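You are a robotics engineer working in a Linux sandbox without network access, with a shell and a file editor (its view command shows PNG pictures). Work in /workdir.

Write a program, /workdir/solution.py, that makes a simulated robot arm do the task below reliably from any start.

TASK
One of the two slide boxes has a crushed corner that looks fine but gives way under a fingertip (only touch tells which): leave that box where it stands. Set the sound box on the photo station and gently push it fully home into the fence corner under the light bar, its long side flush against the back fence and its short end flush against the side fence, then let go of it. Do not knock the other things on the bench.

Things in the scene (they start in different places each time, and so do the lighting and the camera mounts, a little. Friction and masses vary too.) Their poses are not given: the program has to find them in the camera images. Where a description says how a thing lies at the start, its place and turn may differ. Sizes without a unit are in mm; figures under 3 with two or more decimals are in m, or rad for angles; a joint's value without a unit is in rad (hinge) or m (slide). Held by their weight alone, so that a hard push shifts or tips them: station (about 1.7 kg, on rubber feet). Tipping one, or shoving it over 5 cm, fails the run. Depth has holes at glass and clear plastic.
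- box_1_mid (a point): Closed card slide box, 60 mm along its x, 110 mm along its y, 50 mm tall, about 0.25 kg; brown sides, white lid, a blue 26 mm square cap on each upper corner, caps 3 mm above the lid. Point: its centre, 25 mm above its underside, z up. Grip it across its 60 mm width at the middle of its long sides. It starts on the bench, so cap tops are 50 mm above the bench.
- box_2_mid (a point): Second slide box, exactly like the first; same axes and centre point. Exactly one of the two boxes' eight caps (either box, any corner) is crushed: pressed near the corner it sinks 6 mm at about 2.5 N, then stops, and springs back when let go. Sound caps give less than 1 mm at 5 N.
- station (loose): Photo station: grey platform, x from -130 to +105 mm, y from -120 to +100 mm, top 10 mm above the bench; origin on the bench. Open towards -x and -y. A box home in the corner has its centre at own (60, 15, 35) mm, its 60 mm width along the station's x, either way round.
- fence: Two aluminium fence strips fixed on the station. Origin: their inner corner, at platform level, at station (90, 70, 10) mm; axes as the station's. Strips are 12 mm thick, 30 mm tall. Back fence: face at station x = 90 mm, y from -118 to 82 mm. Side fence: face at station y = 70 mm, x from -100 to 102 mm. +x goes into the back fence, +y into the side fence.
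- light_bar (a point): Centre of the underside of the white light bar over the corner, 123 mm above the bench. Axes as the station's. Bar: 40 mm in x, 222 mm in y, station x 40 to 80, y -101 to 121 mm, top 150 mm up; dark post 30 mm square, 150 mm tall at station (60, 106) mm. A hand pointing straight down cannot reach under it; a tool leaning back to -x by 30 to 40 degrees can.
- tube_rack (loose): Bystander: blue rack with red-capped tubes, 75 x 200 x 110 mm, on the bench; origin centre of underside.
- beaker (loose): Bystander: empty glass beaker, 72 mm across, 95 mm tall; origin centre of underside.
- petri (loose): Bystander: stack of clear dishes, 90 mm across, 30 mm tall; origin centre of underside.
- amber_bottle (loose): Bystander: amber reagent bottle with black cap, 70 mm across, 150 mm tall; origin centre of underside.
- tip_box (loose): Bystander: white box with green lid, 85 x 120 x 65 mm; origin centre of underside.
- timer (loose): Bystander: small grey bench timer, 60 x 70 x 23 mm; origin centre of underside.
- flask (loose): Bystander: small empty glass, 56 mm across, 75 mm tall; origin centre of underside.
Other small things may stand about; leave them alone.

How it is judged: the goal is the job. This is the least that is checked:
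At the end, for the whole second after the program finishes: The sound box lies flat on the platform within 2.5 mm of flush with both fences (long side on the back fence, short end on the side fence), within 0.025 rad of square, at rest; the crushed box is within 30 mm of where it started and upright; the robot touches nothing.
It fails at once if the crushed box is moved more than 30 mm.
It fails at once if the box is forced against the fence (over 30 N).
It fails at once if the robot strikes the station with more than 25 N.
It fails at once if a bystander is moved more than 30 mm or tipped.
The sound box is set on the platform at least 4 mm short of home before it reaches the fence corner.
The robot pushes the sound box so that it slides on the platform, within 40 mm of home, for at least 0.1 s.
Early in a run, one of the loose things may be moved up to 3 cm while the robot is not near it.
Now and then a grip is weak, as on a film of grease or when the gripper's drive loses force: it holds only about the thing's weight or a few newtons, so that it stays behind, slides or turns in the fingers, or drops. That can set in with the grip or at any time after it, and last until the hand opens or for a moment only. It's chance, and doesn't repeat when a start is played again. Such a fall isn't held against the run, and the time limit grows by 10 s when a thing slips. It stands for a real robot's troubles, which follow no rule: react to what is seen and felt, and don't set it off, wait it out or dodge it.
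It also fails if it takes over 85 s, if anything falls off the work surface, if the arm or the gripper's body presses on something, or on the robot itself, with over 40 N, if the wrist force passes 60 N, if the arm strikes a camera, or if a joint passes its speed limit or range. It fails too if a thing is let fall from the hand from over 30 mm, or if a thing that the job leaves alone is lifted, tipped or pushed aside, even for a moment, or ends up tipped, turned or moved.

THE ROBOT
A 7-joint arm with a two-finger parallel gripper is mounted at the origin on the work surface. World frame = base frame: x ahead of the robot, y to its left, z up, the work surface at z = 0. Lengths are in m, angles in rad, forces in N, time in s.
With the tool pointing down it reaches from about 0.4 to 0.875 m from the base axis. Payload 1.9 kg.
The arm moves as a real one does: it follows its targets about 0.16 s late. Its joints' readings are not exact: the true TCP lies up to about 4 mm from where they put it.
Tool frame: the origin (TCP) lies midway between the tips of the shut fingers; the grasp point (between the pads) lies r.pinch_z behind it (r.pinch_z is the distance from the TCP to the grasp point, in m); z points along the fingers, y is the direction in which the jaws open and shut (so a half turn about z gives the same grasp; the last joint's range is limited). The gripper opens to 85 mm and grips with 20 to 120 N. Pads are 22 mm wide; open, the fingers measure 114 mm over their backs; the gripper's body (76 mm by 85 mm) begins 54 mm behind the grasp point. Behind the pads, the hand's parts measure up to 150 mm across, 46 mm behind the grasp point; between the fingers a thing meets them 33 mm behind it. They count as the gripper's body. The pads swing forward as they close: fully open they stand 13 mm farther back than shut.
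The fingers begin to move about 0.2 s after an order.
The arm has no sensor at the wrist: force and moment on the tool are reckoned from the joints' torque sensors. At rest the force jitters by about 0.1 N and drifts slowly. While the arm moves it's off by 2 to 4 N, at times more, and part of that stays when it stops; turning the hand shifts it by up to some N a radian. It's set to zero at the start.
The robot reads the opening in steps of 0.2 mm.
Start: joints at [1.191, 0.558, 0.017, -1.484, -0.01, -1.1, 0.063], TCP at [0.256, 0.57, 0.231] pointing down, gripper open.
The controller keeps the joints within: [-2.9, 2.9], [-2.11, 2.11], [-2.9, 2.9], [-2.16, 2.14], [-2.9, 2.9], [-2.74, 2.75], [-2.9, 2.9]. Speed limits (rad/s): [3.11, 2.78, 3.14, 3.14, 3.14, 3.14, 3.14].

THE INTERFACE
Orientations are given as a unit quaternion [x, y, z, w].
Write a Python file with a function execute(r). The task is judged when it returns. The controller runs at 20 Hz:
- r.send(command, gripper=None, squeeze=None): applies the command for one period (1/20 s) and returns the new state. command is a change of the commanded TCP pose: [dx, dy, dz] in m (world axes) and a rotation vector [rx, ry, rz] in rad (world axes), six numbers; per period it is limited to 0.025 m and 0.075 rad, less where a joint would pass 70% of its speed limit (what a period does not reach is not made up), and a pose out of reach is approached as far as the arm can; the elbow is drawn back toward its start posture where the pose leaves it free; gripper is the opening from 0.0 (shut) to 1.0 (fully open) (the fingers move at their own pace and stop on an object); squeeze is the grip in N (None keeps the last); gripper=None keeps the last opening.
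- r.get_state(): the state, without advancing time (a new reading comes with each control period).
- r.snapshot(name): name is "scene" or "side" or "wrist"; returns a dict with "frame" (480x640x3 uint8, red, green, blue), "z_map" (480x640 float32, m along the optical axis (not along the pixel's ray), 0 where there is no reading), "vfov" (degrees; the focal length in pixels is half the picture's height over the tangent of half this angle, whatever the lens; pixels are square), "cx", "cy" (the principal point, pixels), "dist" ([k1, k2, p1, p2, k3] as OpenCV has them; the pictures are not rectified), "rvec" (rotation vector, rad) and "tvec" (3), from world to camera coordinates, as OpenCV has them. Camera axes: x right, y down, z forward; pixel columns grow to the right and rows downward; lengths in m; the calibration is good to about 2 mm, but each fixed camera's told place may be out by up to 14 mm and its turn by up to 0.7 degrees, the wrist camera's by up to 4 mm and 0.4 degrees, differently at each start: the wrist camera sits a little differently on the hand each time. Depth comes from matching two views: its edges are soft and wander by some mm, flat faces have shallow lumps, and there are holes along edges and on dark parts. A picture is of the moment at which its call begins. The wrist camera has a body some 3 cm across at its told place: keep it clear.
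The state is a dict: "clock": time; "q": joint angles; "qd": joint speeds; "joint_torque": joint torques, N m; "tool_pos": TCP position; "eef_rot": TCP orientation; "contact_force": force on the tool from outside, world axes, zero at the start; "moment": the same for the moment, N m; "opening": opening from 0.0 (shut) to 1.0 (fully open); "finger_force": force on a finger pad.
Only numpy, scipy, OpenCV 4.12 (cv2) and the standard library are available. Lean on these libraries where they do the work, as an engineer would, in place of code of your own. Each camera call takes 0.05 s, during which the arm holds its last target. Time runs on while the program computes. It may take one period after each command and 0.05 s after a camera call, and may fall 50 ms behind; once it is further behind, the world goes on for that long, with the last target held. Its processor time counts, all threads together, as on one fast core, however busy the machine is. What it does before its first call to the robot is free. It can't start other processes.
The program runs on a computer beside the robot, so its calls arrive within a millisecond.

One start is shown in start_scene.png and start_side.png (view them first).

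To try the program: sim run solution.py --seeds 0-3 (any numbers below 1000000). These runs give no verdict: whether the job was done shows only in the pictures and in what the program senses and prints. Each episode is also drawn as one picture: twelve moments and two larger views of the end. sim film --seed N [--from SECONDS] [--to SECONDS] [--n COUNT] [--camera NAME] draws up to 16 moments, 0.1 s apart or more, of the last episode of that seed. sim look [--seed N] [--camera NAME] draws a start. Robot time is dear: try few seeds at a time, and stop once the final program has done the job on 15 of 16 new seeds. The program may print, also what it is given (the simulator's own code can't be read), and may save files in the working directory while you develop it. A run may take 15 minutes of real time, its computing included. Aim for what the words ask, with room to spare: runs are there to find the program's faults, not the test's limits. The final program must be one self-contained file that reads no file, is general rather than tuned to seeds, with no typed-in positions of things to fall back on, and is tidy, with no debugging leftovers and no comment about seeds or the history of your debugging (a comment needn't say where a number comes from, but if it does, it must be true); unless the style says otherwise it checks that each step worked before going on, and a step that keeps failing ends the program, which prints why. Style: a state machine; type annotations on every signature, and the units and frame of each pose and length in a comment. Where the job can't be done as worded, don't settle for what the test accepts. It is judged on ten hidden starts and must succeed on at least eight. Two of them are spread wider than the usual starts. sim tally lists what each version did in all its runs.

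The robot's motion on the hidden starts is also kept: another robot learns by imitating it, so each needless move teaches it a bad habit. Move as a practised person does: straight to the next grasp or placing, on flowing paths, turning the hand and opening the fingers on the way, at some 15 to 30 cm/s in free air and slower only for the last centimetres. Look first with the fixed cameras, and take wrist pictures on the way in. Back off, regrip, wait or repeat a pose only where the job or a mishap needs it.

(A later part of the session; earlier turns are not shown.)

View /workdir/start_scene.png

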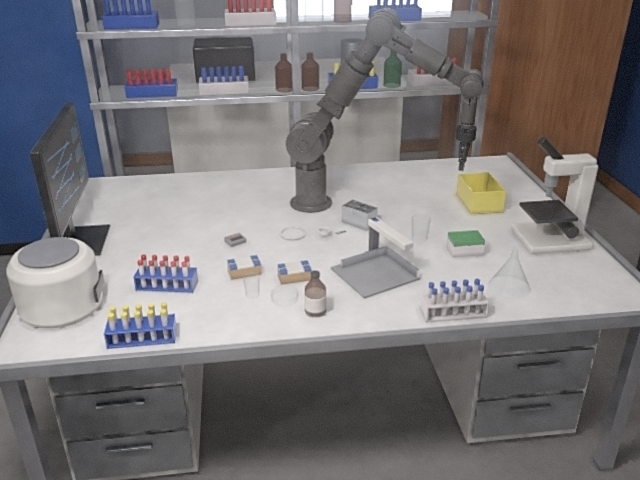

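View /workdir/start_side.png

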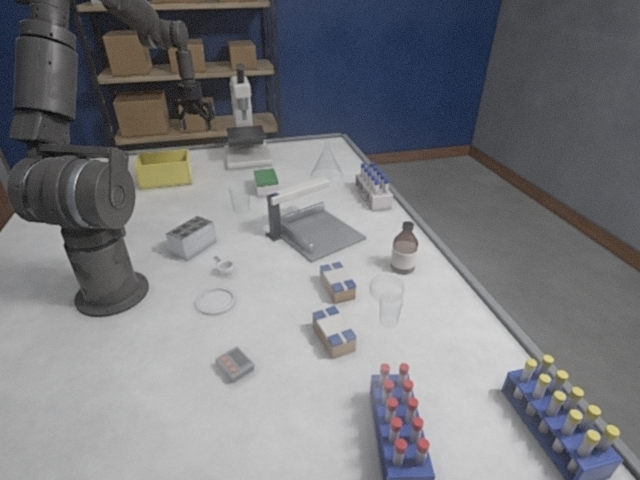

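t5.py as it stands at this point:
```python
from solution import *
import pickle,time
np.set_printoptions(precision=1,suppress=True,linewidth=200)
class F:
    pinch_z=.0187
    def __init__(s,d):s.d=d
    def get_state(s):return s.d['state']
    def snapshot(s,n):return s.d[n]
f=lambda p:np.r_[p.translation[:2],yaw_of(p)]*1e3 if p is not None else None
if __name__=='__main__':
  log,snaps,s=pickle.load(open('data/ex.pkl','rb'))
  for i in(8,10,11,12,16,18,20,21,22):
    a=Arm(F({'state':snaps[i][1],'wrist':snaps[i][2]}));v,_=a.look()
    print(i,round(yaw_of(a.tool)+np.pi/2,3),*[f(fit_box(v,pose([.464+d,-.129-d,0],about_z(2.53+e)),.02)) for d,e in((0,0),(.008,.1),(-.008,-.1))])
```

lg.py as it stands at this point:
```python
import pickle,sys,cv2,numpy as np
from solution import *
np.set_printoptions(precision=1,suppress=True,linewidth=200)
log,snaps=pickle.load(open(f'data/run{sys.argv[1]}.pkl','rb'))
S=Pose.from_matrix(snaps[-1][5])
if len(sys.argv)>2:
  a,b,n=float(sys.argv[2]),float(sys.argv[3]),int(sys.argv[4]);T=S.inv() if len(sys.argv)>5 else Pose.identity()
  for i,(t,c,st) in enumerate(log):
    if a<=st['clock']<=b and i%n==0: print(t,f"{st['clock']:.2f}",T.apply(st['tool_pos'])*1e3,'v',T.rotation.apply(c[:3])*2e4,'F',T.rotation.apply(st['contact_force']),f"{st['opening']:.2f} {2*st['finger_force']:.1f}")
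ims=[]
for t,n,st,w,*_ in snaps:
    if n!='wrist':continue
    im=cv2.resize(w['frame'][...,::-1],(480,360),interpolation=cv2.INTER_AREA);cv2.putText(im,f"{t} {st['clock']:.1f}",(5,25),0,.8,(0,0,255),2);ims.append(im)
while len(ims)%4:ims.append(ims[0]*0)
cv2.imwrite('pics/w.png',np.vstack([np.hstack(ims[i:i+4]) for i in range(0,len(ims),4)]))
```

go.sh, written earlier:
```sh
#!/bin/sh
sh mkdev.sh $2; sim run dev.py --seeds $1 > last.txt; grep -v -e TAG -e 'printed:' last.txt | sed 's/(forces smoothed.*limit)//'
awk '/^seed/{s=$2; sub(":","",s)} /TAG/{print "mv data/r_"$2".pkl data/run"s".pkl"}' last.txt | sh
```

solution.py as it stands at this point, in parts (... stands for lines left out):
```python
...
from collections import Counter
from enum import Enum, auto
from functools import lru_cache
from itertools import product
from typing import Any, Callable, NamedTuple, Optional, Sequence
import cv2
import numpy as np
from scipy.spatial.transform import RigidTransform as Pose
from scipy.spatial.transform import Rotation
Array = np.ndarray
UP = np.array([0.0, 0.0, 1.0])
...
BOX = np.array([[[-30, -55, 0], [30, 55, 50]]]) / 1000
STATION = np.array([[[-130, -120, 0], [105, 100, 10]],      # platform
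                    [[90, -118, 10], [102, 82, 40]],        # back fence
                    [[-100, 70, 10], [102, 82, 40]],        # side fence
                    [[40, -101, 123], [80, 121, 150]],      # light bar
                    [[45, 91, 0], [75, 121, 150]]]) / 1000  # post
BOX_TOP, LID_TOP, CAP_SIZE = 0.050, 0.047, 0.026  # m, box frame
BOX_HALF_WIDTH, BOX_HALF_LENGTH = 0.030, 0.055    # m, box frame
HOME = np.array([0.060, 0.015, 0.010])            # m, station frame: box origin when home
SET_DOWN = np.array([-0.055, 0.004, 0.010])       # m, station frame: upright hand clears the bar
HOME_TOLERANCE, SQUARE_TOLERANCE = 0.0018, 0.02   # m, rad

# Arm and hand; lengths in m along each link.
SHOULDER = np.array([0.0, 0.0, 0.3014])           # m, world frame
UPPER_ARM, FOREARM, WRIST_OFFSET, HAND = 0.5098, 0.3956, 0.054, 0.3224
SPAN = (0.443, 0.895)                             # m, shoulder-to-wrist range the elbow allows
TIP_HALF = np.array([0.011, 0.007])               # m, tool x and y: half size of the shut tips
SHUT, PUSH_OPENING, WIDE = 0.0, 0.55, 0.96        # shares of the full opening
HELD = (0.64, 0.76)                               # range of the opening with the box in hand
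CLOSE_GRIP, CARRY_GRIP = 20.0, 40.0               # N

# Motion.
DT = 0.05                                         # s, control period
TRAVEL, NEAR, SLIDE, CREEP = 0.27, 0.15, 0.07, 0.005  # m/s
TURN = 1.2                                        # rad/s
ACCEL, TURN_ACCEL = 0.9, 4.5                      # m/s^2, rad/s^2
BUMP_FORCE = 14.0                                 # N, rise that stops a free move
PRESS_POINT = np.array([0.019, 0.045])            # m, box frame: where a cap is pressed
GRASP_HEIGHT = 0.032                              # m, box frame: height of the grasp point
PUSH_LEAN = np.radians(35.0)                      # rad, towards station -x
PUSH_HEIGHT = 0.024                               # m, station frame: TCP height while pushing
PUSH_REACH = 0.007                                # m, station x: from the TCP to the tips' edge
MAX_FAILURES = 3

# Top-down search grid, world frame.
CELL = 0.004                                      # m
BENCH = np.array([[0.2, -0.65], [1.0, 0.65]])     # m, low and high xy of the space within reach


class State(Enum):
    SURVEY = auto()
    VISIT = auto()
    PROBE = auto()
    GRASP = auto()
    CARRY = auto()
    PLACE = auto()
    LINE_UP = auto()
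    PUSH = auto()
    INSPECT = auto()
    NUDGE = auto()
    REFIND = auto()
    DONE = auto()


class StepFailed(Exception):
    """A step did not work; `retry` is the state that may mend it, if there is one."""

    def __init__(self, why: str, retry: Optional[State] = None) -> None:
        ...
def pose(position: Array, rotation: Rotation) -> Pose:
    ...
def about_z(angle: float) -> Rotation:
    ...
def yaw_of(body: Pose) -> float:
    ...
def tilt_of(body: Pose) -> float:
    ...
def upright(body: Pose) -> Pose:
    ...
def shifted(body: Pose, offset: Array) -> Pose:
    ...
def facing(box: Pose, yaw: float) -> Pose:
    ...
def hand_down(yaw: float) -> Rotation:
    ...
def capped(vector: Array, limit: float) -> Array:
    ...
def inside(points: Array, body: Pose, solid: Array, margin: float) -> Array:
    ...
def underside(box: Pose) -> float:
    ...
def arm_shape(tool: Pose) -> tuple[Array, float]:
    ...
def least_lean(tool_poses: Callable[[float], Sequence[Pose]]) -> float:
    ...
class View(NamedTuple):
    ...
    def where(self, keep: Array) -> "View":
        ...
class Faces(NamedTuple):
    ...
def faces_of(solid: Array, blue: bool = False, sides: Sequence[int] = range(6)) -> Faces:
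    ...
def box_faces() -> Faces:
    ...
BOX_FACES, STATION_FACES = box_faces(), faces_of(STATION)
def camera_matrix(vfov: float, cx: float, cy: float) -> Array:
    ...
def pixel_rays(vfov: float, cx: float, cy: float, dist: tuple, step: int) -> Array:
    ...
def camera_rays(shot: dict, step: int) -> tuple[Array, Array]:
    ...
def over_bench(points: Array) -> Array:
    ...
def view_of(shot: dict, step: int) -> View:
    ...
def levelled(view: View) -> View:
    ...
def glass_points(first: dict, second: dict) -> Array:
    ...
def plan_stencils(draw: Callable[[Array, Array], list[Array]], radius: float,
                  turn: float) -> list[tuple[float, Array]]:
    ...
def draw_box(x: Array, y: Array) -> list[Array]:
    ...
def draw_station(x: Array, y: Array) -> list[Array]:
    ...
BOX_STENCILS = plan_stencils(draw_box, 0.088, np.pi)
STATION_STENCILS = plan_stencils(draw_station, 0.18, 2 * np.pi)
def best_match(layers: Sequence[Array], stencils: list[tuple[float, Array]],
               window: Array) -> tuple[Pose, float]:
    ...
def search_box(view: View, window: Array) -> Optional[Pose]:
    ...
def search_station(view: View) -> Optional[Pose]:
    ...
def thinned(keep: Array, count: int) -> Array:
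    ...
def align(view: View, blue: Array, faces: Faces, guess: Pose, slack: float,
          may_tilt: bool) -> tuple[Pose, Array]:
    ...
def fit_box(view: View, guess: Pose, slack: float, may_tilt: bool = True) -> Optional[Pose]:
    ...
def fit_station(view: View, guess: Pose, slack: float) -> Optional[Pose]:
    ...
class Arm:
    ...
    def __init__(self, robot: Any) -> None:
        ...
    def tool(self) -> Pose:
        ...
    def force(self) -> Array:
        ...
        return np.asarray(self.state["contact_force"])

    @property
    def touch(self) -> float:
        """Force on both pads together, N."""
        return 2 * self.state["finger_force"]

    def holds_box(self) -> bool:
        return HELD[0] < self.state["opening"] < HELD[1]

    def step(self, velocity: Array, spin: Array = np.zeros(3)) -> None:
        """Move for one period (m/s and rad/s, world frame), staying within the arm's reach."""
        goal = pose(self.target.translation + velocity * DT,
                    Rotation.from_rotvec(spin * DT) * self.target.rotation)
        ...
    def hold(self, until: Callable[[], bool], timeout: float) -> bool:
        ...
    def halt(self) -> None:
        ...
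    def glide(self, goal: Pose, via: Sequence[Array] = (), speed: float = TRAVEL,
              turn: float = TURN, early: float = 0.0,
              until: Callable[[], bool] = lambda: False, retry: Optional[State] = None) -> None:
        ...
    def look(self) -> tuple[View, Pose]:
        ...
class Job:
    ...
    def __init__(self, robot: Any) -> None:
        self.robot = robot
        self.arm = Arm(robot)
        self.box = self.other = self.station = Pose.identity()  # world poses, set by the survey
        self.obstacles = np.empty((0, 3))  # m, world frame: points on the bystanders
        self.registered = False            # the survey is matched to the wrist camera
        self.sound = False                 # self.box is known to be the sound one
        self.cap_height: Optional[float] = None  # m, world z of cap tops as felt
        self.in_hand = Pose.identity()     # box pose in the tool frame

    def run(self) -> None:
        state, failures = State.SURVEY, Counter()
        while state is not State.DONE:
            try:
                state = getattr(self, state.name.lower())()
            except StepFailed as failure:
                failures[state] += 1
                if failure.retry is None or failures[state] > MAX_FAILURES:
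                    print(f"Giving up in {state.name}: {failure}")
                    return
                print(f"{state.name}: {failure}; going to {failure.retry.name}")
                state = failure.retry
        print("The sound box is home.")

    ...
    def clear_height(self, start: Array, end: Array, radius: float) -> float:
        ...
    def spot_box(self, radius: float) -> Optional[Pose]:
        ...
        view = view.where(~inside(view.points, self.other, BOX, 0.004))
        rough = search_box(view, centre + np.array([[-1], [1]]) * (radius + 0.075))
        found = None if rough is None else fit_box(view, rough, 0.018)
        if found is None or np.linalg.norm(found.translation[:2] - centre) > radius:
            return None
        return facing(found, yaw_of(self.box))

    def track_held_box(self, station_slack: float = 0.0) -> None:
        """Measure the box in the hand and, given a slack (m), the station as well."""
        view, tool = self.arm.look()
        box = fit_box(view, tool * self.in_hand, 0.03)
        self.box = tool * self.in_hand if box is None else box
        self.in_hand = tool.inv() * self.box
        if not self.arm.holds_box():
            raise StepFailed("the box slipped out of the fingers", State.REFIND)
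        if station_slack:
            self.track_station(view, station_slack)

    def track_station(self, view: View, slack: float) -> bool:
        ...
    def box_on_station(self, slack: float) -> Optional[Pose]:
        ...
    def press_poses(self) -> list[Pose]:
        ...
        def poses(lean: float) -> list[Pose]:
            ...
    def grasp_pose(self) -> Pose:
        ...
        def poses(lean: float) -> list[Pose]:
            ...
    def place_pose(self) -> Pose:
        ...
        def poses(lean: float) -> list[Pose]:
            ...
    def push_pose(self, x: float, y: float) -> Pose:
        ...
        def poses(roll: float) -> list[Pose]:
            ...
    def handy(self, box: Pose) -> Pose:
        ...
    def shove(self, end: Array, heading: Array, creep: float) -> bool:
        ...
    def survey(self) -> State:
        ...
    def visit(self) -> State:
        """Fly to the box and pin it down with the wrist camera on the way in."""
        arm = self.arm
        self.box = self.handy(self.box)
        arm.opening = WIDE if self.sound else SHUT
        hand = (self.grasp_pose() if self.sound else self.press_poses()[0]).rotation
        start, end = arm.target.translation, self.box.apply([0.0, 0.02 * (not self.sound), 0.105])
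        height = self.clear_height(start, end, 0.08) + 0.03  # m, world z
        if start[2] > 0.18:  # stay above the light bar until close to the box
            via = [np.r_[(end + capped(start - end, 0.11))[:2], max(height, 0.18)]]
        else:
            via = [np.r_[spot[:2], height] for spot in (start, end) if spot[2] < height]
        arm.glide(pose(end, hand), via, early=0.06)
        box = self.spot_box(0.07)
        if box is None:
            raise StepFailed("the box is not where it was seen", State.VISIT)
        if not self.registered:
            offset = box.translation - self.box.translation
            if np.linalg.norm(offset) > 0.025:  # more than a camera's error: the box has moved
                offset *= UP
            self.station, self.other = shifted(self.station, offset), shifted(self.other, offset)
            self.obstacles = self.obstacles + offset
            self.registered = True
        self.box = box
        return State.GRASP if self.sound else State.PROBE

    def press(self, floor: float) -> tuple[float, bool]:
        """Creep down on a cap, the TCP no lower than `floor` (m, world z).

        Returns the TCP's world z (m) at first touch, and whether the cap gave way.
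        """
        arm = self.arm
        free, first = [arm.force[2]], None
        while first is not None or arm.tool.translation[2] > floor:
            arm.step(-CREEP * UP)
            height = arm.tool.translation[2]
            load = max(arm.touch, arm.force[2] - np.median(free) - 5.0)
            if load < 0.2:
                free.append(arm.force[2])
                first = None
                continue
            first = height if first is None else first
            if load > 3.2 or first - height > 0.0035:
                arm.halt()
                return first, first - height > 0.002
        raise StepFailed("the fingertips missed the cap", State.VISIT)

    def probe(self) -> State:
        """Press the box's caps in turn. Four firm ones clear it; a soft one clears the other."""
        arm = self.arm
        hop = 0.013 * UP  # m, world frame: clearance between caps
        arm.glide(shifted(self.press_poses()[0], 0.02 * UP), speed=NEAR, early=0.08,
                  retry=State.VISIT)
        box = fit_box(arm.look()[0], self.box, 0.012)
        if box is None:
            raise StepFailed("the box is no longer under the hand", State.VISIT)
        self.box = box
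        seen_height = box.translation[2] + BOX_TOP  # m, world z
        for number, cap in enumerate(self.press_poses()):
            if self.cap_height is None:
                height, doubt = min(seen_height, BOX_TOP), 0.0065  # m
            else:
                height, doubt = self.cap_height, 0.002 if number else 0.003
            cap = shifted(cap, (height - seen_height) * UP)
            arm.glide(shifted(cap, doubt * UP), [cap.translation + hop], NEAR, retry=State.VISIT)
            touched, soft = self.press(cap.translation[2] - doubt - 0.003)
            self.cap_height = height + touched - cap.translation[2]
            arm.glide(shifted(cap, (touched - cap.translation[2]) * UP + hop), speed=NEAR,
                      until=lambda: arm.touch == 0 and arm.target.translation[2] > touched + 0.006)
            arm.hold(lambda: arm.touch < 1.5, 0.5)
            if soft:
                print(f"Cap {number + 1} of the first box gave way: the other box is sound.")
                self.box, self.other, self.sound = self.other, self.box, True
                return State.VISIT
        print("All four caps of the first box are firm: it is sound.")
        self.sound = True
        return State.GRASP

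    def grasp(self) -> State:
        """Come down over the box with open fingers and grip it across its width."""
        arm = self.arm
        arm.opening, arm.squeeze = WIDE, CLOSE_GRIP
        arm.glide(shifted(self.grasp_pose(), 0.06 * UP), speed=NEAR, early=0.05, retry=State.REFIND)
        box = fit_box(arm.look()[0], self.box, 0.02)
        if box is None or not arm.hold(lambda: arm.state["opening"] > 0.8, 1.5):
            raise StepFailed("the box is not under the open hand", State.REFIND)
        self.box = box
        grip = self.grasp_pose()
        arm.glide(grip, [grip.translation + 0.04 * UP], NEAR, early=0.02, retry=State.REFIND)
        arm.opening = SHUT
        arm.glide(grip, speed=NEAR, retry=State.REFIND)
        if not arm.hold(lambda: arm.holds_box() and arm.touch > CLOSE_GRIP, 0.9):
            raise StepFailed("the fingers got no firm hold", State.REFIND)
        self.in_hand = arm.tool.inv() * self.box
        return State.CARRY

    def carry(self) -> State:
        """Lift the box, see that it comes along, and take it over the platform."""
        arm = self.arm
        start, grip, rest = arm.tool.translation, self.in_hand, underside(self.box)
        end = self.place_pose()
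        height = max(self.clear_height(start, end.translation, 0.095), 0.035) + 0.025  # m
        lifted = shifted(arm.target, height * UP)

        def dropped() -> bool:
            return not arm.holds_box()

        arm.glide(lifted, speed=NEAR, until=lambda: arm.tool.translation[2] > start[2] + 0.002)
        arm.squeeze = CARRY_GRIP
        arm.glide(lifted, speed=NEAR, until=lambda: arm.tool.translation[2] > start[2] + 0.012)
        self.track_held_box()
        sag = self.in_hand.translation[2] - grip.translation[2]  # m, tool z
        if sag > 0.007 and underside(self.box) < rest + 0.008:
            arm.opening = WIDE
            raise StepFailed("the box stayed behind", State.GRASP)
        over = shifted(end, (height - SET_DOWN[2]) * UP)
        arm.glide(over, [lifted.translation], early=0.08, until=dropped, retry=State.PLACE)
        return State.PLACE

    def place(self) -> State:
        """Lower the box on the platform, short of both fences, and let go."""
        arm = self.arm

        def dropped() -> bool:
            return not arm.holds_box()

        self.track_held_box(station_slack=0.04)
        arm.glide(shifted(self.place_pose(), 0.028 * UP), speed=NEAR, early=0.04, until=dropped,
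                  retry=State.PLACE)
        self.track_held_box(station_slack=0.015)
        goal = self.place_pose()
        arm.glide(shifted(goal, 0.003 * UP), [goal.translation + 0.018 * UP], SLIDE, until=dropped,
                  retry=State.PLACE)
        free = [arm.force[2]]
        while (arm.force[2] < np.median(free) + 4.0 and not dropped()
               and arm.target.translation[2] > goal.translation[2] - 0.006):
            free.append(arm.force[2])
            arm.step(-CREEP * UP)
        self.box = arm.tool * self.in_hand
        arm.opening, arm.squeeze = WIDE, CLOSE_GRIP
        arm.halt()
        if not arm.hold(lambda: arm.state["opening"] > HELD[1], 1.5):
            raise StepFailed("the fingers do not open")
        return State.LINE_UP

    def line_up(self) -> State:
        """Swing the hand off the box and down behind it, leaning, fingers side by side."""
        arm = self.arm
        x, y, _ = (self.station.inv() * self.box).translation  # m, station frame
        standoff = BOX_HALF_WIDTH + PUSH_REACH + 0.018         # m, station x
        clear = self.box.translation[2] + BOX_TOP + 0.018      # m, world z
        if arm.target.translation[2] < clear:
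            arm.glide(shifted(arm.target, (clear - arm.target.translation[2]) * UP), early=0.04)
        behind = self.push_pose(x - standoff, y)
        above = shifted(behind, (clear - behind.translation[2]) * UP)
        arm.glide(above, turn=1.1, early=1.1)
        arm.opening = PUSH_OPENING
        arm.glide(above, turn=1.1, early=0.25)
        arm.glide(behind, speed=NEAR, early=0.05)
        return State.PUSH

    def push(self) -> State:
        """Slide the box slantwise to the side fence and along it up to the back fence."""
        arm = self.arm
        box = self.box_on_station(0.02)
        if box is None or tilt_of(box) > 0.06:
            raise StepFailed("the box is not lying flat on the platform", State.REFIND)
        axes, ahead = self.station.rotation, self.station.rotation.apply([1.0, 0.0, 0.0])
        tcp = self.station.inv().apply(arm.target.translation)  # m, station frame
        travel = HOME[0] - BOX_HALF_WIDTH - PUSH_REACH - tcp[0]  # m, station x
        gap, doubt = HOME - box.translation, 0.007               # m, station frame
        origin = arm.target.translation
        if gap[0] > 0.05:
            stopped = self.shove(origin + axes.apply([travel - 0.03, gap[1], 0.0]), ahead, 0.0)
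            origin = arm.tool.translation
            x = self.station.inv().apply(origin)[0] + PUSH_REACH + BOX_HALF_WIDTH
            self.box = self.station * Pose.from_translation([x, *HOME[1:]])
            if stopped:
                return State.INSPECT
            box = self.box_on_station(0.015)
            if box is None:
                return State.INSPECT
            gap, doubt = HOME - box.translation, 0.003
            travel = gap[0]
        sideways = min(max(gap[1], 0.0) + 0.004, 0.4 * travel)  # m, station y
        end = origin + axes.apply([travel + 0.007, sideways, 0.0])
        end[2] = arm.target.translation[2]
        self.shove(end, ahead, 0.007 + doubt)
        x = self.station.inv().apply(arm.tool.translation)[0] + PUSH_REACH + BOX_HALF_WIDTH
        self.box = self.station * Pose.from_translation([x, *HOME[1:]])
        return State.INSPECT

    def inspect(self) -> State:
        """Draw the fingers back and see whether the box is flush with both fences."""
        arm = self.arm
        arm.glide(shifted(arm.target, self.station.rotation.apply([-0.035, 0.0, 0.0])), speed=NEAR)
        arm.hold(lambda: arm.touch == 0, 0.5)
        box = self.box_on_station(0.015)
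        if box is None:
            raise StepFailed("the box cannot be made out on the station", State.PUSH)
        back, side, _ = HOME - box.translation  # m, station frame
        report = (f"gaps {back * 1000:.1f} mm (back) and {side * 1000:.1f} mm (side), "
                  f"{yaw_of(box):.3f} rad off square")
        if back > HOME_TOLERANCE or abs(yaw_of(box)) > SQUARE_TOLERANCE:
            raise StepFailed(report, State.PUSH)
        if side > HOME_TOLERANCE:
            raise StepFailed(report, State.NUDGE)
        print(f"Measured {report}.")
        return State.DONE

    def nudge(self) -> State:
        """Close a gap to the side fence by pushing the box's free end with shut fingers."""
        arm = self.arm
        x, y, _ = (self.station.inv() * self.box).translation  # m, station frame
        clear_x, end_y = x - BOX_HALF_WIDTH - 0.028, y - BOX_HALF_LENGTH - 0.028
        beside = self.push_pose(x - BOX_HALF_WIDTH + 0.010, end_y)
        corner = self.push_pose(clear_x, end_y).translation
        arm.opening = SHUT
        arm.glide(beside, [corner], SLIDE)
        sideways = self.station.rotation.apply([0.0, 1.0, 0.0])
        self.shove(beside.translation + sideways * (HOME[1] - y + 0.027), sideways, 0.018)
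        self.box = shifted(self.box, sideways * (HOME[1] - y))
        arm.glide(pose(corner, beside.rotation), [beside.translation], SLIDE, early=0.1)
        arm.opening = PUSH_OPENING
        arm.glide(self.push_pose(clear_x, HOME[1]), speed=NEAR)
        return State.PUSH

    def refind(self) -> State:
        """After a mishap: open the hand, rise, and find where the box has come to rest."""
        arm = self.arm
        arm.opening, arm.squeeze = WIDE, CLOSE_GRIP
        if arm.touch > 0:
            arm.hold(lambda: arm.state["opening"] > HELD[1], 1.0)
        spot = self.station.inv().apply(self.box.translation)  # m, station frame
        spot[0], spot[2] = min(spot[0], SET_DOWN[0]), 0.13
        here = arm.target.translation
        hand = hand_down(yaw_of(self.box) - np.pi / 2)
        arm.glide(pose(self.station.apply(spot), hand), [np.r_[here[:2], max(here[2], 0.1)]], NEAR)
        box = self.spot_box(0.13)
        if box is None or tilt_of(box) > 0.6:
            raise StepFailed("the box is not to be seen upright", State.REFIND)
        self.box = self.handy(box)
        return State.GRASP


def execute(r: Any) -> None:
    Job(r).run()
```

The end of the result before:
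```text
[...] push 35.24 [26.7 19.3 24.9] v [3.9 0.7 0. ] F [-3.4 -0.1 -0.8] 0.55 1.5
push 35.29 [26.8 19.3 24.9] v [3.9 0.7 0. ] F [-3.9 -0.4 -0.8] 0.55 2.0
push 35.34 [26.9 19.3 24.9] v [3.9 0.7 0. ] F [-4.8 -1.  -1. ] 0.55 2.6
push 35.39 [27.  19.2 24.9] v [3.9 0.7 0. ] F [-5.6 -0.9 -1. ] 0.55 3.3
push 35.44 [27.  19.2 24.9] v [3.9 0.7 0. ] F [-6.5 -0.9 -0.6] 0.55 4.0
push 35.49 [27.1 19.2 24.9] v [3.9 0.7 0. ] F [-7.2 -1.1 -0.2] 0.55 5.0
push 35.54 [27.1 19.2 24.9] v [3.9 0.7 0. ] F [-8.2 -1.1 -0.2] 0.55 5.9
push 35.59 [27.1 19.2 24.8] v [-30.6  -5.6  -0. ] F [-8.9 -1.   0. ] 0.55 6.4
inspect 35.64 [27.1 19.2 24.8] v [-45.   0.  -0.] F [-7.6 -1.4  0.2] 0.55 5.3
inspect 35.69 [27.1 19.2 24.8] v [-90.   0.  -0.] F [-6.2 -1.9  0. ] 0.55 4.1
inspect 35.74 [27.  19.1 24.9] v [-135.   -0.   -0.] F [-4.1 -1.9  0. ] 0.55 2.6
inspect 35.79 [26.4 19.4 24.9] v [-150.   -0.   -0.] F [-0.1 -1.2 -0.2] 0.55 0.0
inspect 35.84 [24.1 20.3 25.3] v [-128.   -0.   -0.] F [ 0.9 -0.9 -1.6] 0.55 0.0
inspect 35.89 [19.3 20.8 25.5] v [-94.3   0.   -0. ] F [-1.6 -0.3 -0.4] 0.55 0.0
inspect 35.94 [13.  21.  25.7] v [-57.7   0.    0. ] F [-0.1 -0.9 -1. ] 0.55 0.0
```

```bash
cd /workdir; cat > ed.py <<'E'
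import re
class Ed:
    def __init__(s): s.t=open('solution.py').read()
    def rep(s,a,b):
        assert s.t.count(a)==1,(s.t.count(a),a); s.t=s.t.replace(a,b)
    def meth(s,name,new):
        m=re.search(r'    def '+name+r'\(.*?(?=\n    def |\n    @|\n    # [A-Z]|\n\n\S)',s.t,re.S); assert m,name
        s.t=s.t[:m.start()]+new.strip('\n')+'\n'+s.t[m.end():] if new else s.t[:m.start()]+s.t[m.end()+1:]
    def save(s): open('solution.py','w').write(s.t)
E
python3 - <<'E'
from ed import Ed
e=Ed()
e.rep("SET_DOWN = np.array([-0.055, 0.004, 0.010]) ","SET_DOWN = np.array([-0.060, 0.003, 0.010]) ")
e.rep("TRAVEL, NEAR, SLIDE, CREEP = 0.27, 0.15, 0.07, 0.005  # m/s\n","""TRAVEL, NEAR, SLIDE = 0.27, 0.16, 0.08            # m/s: in free air, close to things, pushing
TOUCH_DOWN, TOUCH_FENCE = 0.004, 0.007            # m/s at contact; the arm is stiffest vertically
HUG = 0.009                                       # m/s, station y: keeps the box on the side fence
""")
e.rep("np.array([0.019, 0.045])","np.array([0.021, 0.047])")
e.meth('halt','''
    def halt(self, recoil: Array = np.zeros(3)) -> None:
        """Stop the lagging arm at once, and order it back by `recoil` (m, world frame)."""
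        heading = self.velocity / max(np.linalg.norm(self.velocity), 1e-9)
        lead = max(0.0, (self.target.translation - self.tool.translation) @ heading)  # m
        back = recoil - heading * lead
        periods = int(np.linalg.norm(back) / 0.02) + 1
        for _ in range(periods):
            self.step(back / periods / DT)
        self.velocity = np.zeros(3)

    def feel(self, heading: Array, free: float, limit: float, creep: float,
             felt: Callable[[], bool], drift: Array = np.zeros(3)) -> bool:
        """Move along `heading` (world frame) until `felt`; False after `limit` (m).

        Slows to `creep` (m/s) over the first `free` (m), and adds `drift` (m/s, world frame).
        """
        gone = 0.0  # m
        while gone < limit:
            pace = min(creep + 5.0 * max(free - gone, 0.0), SLIDE,
                       max(self.velocity @ heading, 0.0) + ACCEL * DT)
            self.step(pace * heading + drift)
            gone += pace * DT
            if felt():
                return True
        return False
''')
e.meth('shove','''
    def blocked(self, heading: Array, force: float) -> Callable[[], bool]:
        """A test for the fingers meeting over `force` (N) along `heading` (world frame)."""
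        arm, idle = self.arm, self.arm.force
        return lambda: max(arm.touch, (idle - arm.force) @ heading - FORCE_ERROR) > force

    def follow_fingers(self) -> None:
        """Expect the box just ahead of the pushing fingertips, along the side fence."""
        x = self.station.inv().apply(self.arm.tool.translation)[0] + PUSH_REACH + BOX_HALF_WIDTH
        self.box = self.station * Pose.from_translation([x, *HOME[1:]])

    def adopt(self, box: Pose) -> State:
        """Take on the box's pose from the wrist camera; the first one corrects the survey."""
        if not self.registered:
            offset = box.translation - self.box.translation  # m, world frame
            if np.linalg.norm(offset) > 0.022:  # more than a camera's error: the box has moved
                offset *= UP
            self.station, self.other = shifted(self.station, offset), shifted(self.other, offset)
            self.obstacles = self.obstacles + offset
            self.registered = True
        self.box = box
        return State.GRASP if self.sound else State.PROBE
''')
e.rep("BUMP_FORCE = 14.0 ","FORCE_ERROR = 5.0                                 # N, of the arm's force reading in motion\nBUMP_FORCE = 14.0 ")
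a=e.t.index('            raise StepFailed("the box is not where it was seen", State.VISIT)');b=e.t.index('    def press(self')
e.t=e.t[:a]+'            raise StepFailed("the box is not where it was seen", State.REFIND)\n        return self.adopt(box)\n\n'+e.t[b:]
e.meth('press','')
e.rep('    # States\n','''    def press(self, height: float, doubt: float) -> tuple[float, bool]:
        """Press the cap that the TCP should meet at `height` +- `doubt` (m, world z).

        Returns the TCP's world z (m) at first touch, and whether the cap gave way.
        """
        arm = self.arm
        firm, touches = self.blocked(-UP, FIRM_FORCE), []

        def decided() -> bool:
            if arm.touch > 0.15 or firm():
                touches.append(arm.tool.translation[2])
            return firm() or (bool(touches) and touches[0] - touches[-1] > SOFT_SINK)

        above = arm.target.translation[2] - height  # m
        felt = arm.feel(-UP, above - doubt, above + doubt + 0.008, TOUCH_DOWN, decided)
        arm.halt(0.011 * UP)
        if not (felt and arm.hold(lambda: arm.touch < 0.6, 1.0)):
            raise StepFailed("the fingertips missed the cap", State.REFIND)
        return touches[0], touches[0] - touches[-1] > 0.7 * SOFT_SINK

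    # States
''')
e.rep("GRASP_HEIGHT = 0.032 ","FIRM_FORCE, SOFT_SINK = 3.2, 0.0025               # N, m: whichever comes first ends a press\nGRASP_HEIGHT = 0.032 ")
e.meth('probe','''
    def probe(self) -> State:
        """Press the box's caps in turn. Four firm ones clear it; a soft one clears the other."""
        arm = self.arm
        arm.glide(shifted(self.press_poses()[0], 0.022 * UP), speed=NEAR, early=0.08,
                  retry=State.REFIND)
        box = fit_box(arm.look()[0], self.box, 0.012)
        if box is None:
            raise StepFailed("the box is no longer under the hand", State.REFIND)
        self.box = box
        seen_height = box.translation[2] + BOX_TOP  # m, world z
        for number, cap in enumerate(self.press_poses()):
            if self.cap_height is None:
                height, doubt = (seen_height + BOX_TOP) / 2, 0.0055  # m
            else:
                height, doubt = self.cap_height, 0.001 if number else 0.003
            cap = shifted(cap, (height - seen_height) * UP)
            arm.glide(shifted(cap, (doubt + 0.012) * UP), speed=NEAR, retry=State.REFIND)
            touched, soft = self.press(cap.translation[2], doubt)
            self.cap_height = height + touched - cap.translation[2]
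            if soft:
                print(f"Cap {number + 1} of the first box gave way: the other box is sound.")
                self.box, self.other, self.sound = self.other, self.box, True
                return State.VISIT
        print("All four caps of the first box are firm: it is sound.")
        self.sound = True
        return State.GRASP
''')
e.rep('''        if not arm.hold(lambda: arm.holds_box() and arm.touch > CLOSE_GRIP, 0.9):''','''        arm.hold(lambda: arm.state["opening"] < WIDE - 0.03, 0.5)
        arm.step(0.004 * UP / DT)  # give way to the pads, which swing forward as they close
        if not arm.hold(lambda: arm.holds_box() and arm.touch > CLOSE_GRIP, 0.5):''')
e.meth('place','''
    def place(self) -> State:
        """Lower the box on the platform, short of both fences, and let go."""
        arm = self.arm
        self.track_station(self.track_held_box(), 0.04)
        arm.glide(shifted(self.place_pose(), 0.036 * UP), speed=NEAR, early=0.03,
                  until=arm.lost_box, retry=State.PLACE)
        if not self.track_station(self.track_held_box(), 0.03):
            raise StepFailed("the station cannot be made out", State.PLACE)
        arm.glide(shifted(self.place_pose(), 0.018 * UP), speed=SLIDE, until=arm.lost_box,
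                  retry=State.PLACE)
        weights = [arm.force[2]]  # N, world z

        def landed() -> bool:
            weights.append(arm.force[2])
            return arm.lost_box() or weights[-1] > np.median(weights[-12:]) + 4.0

        arm.feel(-UP, 0.016, 0.023, TOUCH_DOWN, landed)
        if arm.lost_box():
            raise StepFailed("the box slipped out of the fingers", State.REFIND)
        self.box = arm.tool * self.in_hand
        arm.opening, arm.squeeze = WIDE, CLOSE_GRIP
        arm.halt(0.003 * UP)
        if not arm.hold(lambda: arm.state["opening"] > HELD[1] - 0.03, 1.5):
            raise StepFailed("the fingers do not open")
        return State.LINE_UP
''')
e.meth('track_held_box','''
    def track_held_box(self) -> View:
        """Measure where the box sits in the hand; returns the wrist view used."""
        view, tool = self.arm.look()
        box = fit_box(view, tool * self.in_hand, 0.03)
        self.box = tool * self.in_hand if box is None else box
        self.in_hand = tool.inv() * self.box
        if self.arm.lost_box():
            raise StepFailed("the box slipped out of the fingers", State.REFIND)
        return view
''')
e.rep('''    def holds_box(self) -> bool:
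        return HELD[0]''','''    def lost_box(self) -> bool:
        return not HELD[0]''')
e.rep("lambda: arm.holds_box() and","lambda: not arm.lost_box() and")
e.rep('''
        def dropped() -> bool:
            return not arm.holds_box()

''','')
e.rep("until=dropped","until=arm.lost_box")
e.rep("behind = self.push_pose(x - standoff, y)","behind = self.push_pose(x - standoff, y - 0.008)")
e.rep("arm.glide(behind, speed=NEAR, early=0.05)","arm.glide(behind, speed=NEAR, early=0.02)")
e.meth('push','''
    def push(self) -> State:
        """Slide the box slantwise to the side fence and along it up to the back fence."""
        arm = self.arm
        box = self.box_on_station(0.02)
        if box is None or tilt_of(box) > 0.06:
            raise StepFailed("the box is not lying flat on the platform", State.REFIND)
        ahead, sideways, _ = self.station.rotation.as_matrix().T
        gap = HOME - box.translation                               # m, station frame
        x, y, _ = self.station.inv().apply(arm.target.translation)  # m, station frame
        home_x, doubt = HOME[0] - BOX_HALF_WIDTH - PUSH_REACH, 0.005  # m, of the TCP
        if gap[0] > 0.05:
            arm.glide(self.push_pose(home_x - 0.02, y + gap[1] + 0.003), speed=SLIDE, early=0.15,
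                      until=self.blocked(ahead, 2 * SEAT_FORCE), retry=State.INSPECT)
            self.follow_fingers()
            tcp = arm.tool.translation
            box = self.box_on_station(0.015)
            if box is not None:
                home_x = self.station.inv().apply(tcp)[0] + HOME[0] - box.translation[0]
                doubt = 0.001
            x = self.station.inv().apply(arm.target.translation)[0]
        arm.feel(ahead, home_x - x - doubt, home_x - x + doubt + 0.008, TOUCH_FENCE,
                 self.blocked(ahead, SEAT_FORCE), HUG * sideways)
        arm.halt(-0.003 * ahead)
        self.follow_fingers()
        return State.INSPECT
''')
e.rep("MAX_FAILURES = 3","SEAT_FORCE = 4.5                                  # N on the fingertips: the box is at the fence\nMAX_FAILURES = 3")
e.rep("PUSH_REACH = 0.007 ","PUSH_REACH = 0.005 ")
e.rep('''        arm.glide(shifted(arm.target, self.station.rotation.apply([-0.035, 0.0, 0.0])), speed=NEAR)
        arm.hold(lambda: arm.touch == 0, 0.5)
''','''        away = self.station.rotation.apply([-0.04, 0.0, 0.0])  # m, world frame
        arm.glide(shifted(arm.target, away), speed=NEAR)
        arm.hold(lambda: np.linalg.norm(arm.tool.translation - arm.target.translation) < 0.008, 0.5)
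''')
e.rep('''raise StepFailed("the box cannot be made out on the station", State.PUSH)''','''raise StepFailed("the box cannot be made out on the station", State.INSPECT)''')
e.rep("raise StepFailed(report, State.PUSH)","raise StepFailed(report, State.SQUARE_UP)")
e.rep("    NUDGE = auto()\n","    NUDGE = auto()\n    SQUARE_UP = auto()\n")
e.meth('nudge','''
    def nudge(self) -> State:
        """Close a gap to the side fence by pushing the box's free end with shut fingers."""
        arm = self.arm
        x, y, _ = (self.station.inv() * self.box).translation  # m, station frame
        near_x, end_y, gap = x - BOX_HALF_WIDTH, y - BOX_HALF_LENGTH, HOME[1] - y
        beside = self.push_pose(near_x + 0.010, end_y - 0.028)
        corner = self.push_pose(near_x - 0.028, end_y - 0.028)
        arm.opening = SHUT
        arm.glide(beside, [corner.translation], SLIDE)
        sideways = self.station.rotation.apply([0.0, 1.0, 0.0])
        arm.feel(sideways, gap + 0.012, gap + 0.028, TOUCH_FENCE, self.blocked(sideways, 3.0))
        arm.halt(-0.003 * sideways)
        self.box = shifted(self.box, gap * sideways)
        arm.glide(corner, [beside.translation], SLIDE, early=0.1)
        return State.SQUARE_UP

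    def square_up(self) -> State:
        """Bring the fingers behind the middle of the box for another push."""
        x, y, _ = (self.station.inv() * self.box).translation  # m, station frame
        self.arm.opening = PUSH_OPENING
        self.arm.glide(self.push_pose(x - STANDOFF, y - 0.008), speed=NEAR)
        return State.PUSH
''')
e.rep("        standoff = BOX_HALF_WIDTH + PUSH_REACH + 0.018         # m, station x\n","")
e.rep("x - standoff","x - STANDOFF")
e.rep("SEAT_FORCE = 4.5 ","STANDOFF = 0.056                                  # m, station x: box centre to TCP before a push\nSEAT_FORCE = 4.5 ")
e.meth('refind','''
    def refind(self) -> State:
        """After a mishap: let go, rise, and find where the box has come to rest."""
        arm = self.arm
        arm.opening, arm.squeeze = WIDE if self.sound else SHUT, CLOSE_GRIP
        arm.hold(lambda: arm.touch == 0, 0.6)
        box = upright(self.box)
        height = 0.12 + 0.04 * self.failures[State.REFIND]  # m
        spot = self.station.inv().apply(box.apply([0.0, 0.02, 0.0]))  # m, station frame
        here = self.station.inv().apply(arm.target.translation)       # m, station frame
        if here[0] > SET_DOWN[0] + 0.01:  # back out from under the light bar first
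            here[0] = SET_DOWN[0]
        via = self.station.apply([here, [*here[:2], max(here[2], 0.09)]])
        end = self.station.apply([min(spot[0], SET_DOWN[0]), spot[1], max(here[2], height)])
        arm.glide(pose(end, hand_down(yaw_of(box) - np.pi / 2)), via, NEAR)
        box = self.spot_box(0.14)
        if box is None or tilt_of(box) > 0.6:
            raise StepFailed("the box is not to be seen upright", State.REFIND)
        return self.adopt(self.handy(box))
''')
e.rep("        state, failures = State.SURVEY, Counter()\n","        state = State.SURVEY\n")
e.rep("                failures[state] += 1\n                if failure.retry is None or failures[state]","                self.failures[state] += 1\n                if failure.retry is None or self.failures[state]")
e.rep("# box pose in the tool frame\n","# box pose in the tool frame\n        self.failures: Counter[State] = Counter()\n")
e.save()
E
sh go.sh 2-3; sh go.sh 13
```

```text
seed 2: ran (27.37 s, 0.88 s of it while the program computed)
  peaks : {'wrist_N': 18.55, 'joint_speed': 0.43}
    Cap 4 of the first box gave way: the other box is sound.
    Measured gaps -0.1 mm (back) and 0.4 mm (side), -0.001 rad off square.
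    The sound box is home.
    survey@0.0:0N visit@1.0:3N probe@3.9:14N visit@13.8:3N grasp@14.8:16N carry@16.0:7N place@18.1:19N line_up@20.6:4N push@22.8:9N inspect@25.5:4N
seed 3: ran (23.66 s, 0.91 s of it while the program computed)
  peaks : {'wrist_N': 7.6, 'joint_speed': 0.44}
    Cap 2 of the first box gave way: the other box is sound.
    Measured gaps -0.0 mm (back) and -0.3 mm (side), 0.001 rad off square.
    The sound box is home.
    survey@0.0:0N visit@1.0:6N probe@3.6:6N visit@9.8:6N grasp@11.0:14N carry@12.3:9N place@14.3:8N line_up@16.9:5N push@19.1:8N inspect@21.8:4N
seed 2 drawn, picture: /workdir/pics/film_21_2.png
seed 3 drawn, picture: /workdir/pics/film_21_3.png
2 run
seed 13: ran (24.5 s, 0.9 s of it while the program computed)
  peaks : {'wrist_N': 10.74, 'joint_speed': 0.46}
    Cap 2 of the first box gave way: the other box is sound.
    Measured gaps -0.5 mm (back) and 0.2 mm (side), 0.001 rad off square.
    The sound box is home.
    survey@0.0:0N visit@1.0:11N probe@3.7:13N visit@10.3:12N grasp@11.9:13N carry@13.2:16N place@15.1:13N line_up@17.8:6N push@19.9:13N inspect@22.6:7N
seed 13 drawn, picture: /workdir/pics/film_22_13.png
1 run
```

View /workdir/pics/film_22_13.png

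```bash
cd /workdir; cat > t6.py <<'E'
# offline: crushed-box drag, station fit basin, station consistency
from t5 import *
import sys
rng=np.random.default_rng(0)
for s in sys.argv[1:]:
    log,snaps=pickle.load(open(f'data/run{s}.pkl','rb'));W=[x for x in snaps if x[1]=='wrist']
    V=lambda x:Arm(F({'state':x[2],'wrist':x[3]})).look()[0]
    print('seed',s,'station est',*[f(Pose.from_matrix(W[-1][5]).inv()*Pose.from_matrix(x[5])) for x in W if x[0] in('place','push')])
    pl=[i for i,x in enumerate(W) if x[0]=='place'];S=Pose.from_matrix(W[pl[-1]+1][5]);E=[]
    for k in range(16):
        a=k*np.pi/8;g=S*pose([.042*np.cos(a),.042*np.sin(a),0],about_z(rng.uniform(-.12,.12)));o=[]
        for i,sl in zip(pl,(.04,.03)):
            v=V(W[i]);t=pose(W[i][2]['tool_pos'],Rotation.from_quat(W[i][2]['eef_rot']))
            v=v.where(~inside(v.points,t*Pose.from_matrix(W[i][6]),BOX,.005));r=fit_station(v,g,sl);g=g if r is None else r
        E.append(f(S.inv()*g) if r is not None else [999]*3)
    print(' basin worst',np.abs(E).max(0),(np.abs(E).max(1)>5).sum())
E
python3 t6.py 2 3 13; python3 lg.py 2 19.9 20.7 1 s; python3 lg.py 13 19.8 23 2 s
```

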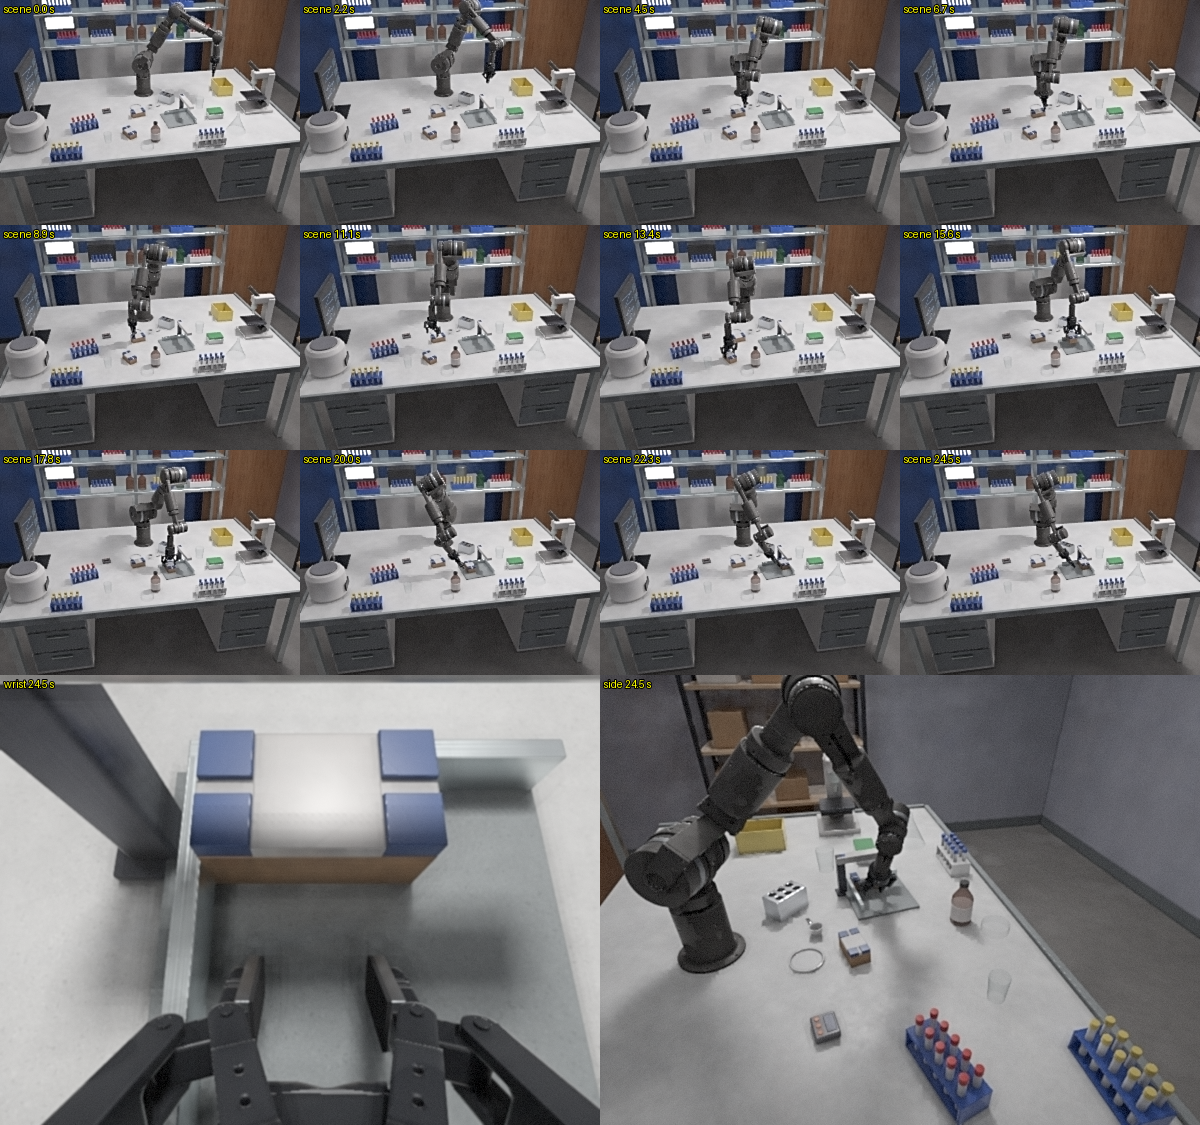

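```text
seed 2 station est [-27.6   9.7  12.3] [-4.8  3.   5.7] [2.3 3.9 0.6] [ 0.3 -0.8  0.1]
 basin worst [0.1 0.1 0.7] 0
seed 3 station est [ 0.4 -0.8 -3.7] [ 1.7 -0.1 -2.1] [ 1.8  0.1 -0.2] [ 0.1 -0.3  0.6]
 basin worst [ 0.1 20.9  1.3] 4
seed 13 station est [20.4 13.8 21.4] [-0.4  1.6  1.4] [-0.3  2.1  3.3] [-0.  -0.9  0.1]
 basin worst [ 0.1 25.6  0.7] 5
place 19.93 [-56.5   6.4  27.3] v [ 0.  0. -4.] F [-1.3  1.6 -3.6] 0.70 105.6
place 19.98 [-56.6   6.4  27.1] v [ 0.  0. -4.] F [-0.9  1.3 -3.9] 0.70 105.6
place 20.02 [-56.7   6.4  26.8] v [ 0.  0. -4.] F [-1.2  1.4 -4. ] 0.70 105.6
place 20.07 [-56.7   6.5  26.6] v [ 0.  0. -4.] F [-1.5  2.  -4.4] 0.70 105.6
place 20.12 [-56.7   6.4  26.4] v [ 0.  0. -4.] F [-1.5  2.1 -4.3] 0.70 105.6
place 20.18 [-56.7   6.5  26.2] v [ 0.  0. -4.] F [-1.6  2.3 -4.5] 0.70 105.6
place 20.23 [-56.8   6.5  26. ] v [ 0.  0. -4.] F [-1.3  2.4 -4.8] 0.70 105.6
place 20.27 [-56.8   6.5  25.8] v [ 0.  0. -4.] F [-1.3  2.4 -4.5] 0.70 105.6
place 20.32 [-56.7   6.5  25.5] v [ 0.  0. -4.] F [-1.5  2.3 -3.9] 0.70 105.6
place 20.38 [-56.7   6.4  25.5] v [ 0.  0. -4.] F [-0.9  3.   0.9] 0.70 106.8
place 20.43 [-56.7   6.5  25.4] v [-0.  -0.  93.7] F [-0.5  4.8  6.7] 0.70 108.1
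place 20.48 [-56.8   6.4  25.3] v [0. 0. 0.] F [ 0.   6.9 11.5] 0.70 109.2
place 20.52 [-56.7   6.4  25.3] v [0. 0. 0.] F [-0.   8.1 14.9] 0.70 109.9
place 20.57 [-56.8   6.3  25.3] v [0. 0. 0.] F [ 0.3  8.9 16.9] 0.70 110.5
place 20.62 [-56.8   6.4  25. ] v [0. 0. 0.] F [-1.5  1.7 -1.2] 0.76 0.0
line_up 20.68 [-56.9   6.6  24.8] v [-0. -0. 45.] F [-1.4  1.8 -1.7] 0.84 0.0
line_up 19.80 [-111.8   -2.9   67.3] v [ -14.4   -2.  -159.3] F [-4.8 -1.1  1.6] 0.55 0.0
line_up 19.90 [-112.6   -3.1   53.7] v [  -9.5   -1.3 -104.7] F [-4.5 -2.   0. ] 0.55 0.0
push 20.05 [-110.6   -3.7   36.3] v [ 28.5   3.5 -41.5] F [-2.4 -3.2 -1.6] 0.55 0.0
push 20.15 [-112.7   -3.3   29.8] v [79.4  9.8  1.5] F [-5.1 -1.9  1. ] 0.55 0.0
push 20.25 [-112.8   -1.7   26.1] v [79.4  9.8  1.5] F [-5.5 -1.  -0.8] 0.55 0.0
push 20.35 [-106.1   -3.3   24.9] v [79.4  9.8  1.5] F [-4.2 -3.5 -0.1] 0.55 0.0
push 20.45 [-97.5  -4.8  24. ] v [79.4  9.8  1.5] F [-4.8 -2.8 -0.4] 0.55 0.0
push 20.55 [-88.8  -3.6  23.2] v [79.4  9.8  1.5] F [-6.2 -3.6 -0.3] 0.55 1.2
push 20.65 [-80.2  -0.9  23.2] v [79.4  9.8  1.5] F [-6.4 -2.3 -1.4] 0.55 0.7
push 20.75 [-72.1   0.9  23.7] v [79.4  9.8  1.5] F [-7.8 -3.1 -1.1] 0.55 0.6
push 20.85 [-64.    2.2  24. ] v [79.4  9.8  1.5] F [-4.5 -2.4 -1.5] 0.55 0.6
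push 20.95 [-56.    3.5  24.2] v [79.4  9.8  1.5] F [-5.  -2.1 -0.7] 0.55 0.6
push 21.05 [-48.1   4.6  24.3] v [79.4  9.8  1.5] F [-6.7 -0.5 -0.8] 0.55 0.6
push 21.15 [-40.2   5.7  24.4] v [79.4  9.8  1.5] F [-4.8 -2.5 -1.1] 0.55 0.6
push 21.25 [-32.2   6.8  24.6] v [79.4  9.8  1.5] F [-5.3 -1.5 -0.2] 0.55 0.6
push 21.35 [-24.3   7.7  24.7] v [79.4  9.8  1.5] F [-4.3 -3.  -1.2] 0.55 0.6
push 21.45 [-16.4   8.5  24.9] v [79.4  9.8  1.5] F [-4.7 -3.5 -0.5] 0.55 1.0
push 21.60 [-6.   9.9 25.2] v [80.  9. -0.] F [-6.2 -3.5 -2.5] 0.55 1.1
push 21.70 [ 0.1 10.4 25.2] v [80.  9. -0.] F [-6.1 -2.2 -0. ] 0.55 1.4
push 21.80 [ 7.4 11.4 25.1] v [53.1  9.  -0. ] F [-6.1 -5.3 -0.2] 0.55 1.3
push 21.90 [14.5 12.6 25.1] v [29.9  9.  -0. ] F [-6.1 -3.9 -0.4] 0.55 1.1
push 22.00 [19.5 13.6 25.2] v [16.8  9.  -0. ] F [-4.9 -4.6 -0. ] 0.55 1.2
push 22.10 [22.3 14.4 25.1] v [ 9.4  9.  -0. ] F [-5.7 -4.6 -0.3] 0.55 1.2
push 22.20 [23.9 15.3 25.1] v [7. 9. 0.] F [-5.9 -5.6 -0. ] 0.55 1.3
push 22.30 [24.7 16.1 25.1] v [7. 9. 0.] F [-5.4 -5.   0.2] 0.55 1.3
push 22.40 [25.5 17.  25.1] v [7. 9. 0.] F [-5.5 -5.9  1.3] 0.55 1.3
push 22.50 [26.2 17.8 25.1] v [7. 9. 0.] F [-7.1 -5.7  1.3] 0.55 2.6
push 22.60 [26.3 17.9 25.1] v [7. 9. 0.] F [-9.1 -6.9  0.8] 0.55 4.9
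inspect 22.70 [26.  18.2 24.9] v [-45.   0.  -0.] F [-5.1 -4.5  0.3] 0.55 1.2
inspect 22.80 [24.1 20.6 24.6] v [-135.    0.    0.] F [-2.3 -5.1  0.5] 0.55 0.0
inspect 22.90 [19.1 24.2 24.3] v [-147.1    0.     0. ] F [-1.  -2.5  0.7] 0.55 0.0
inspect 23.00 [ 6.8 22.7 25. ] v [-79.7   0.    0. ] F [-2.2 -1.8 -1.2] 0.55 0.0
```

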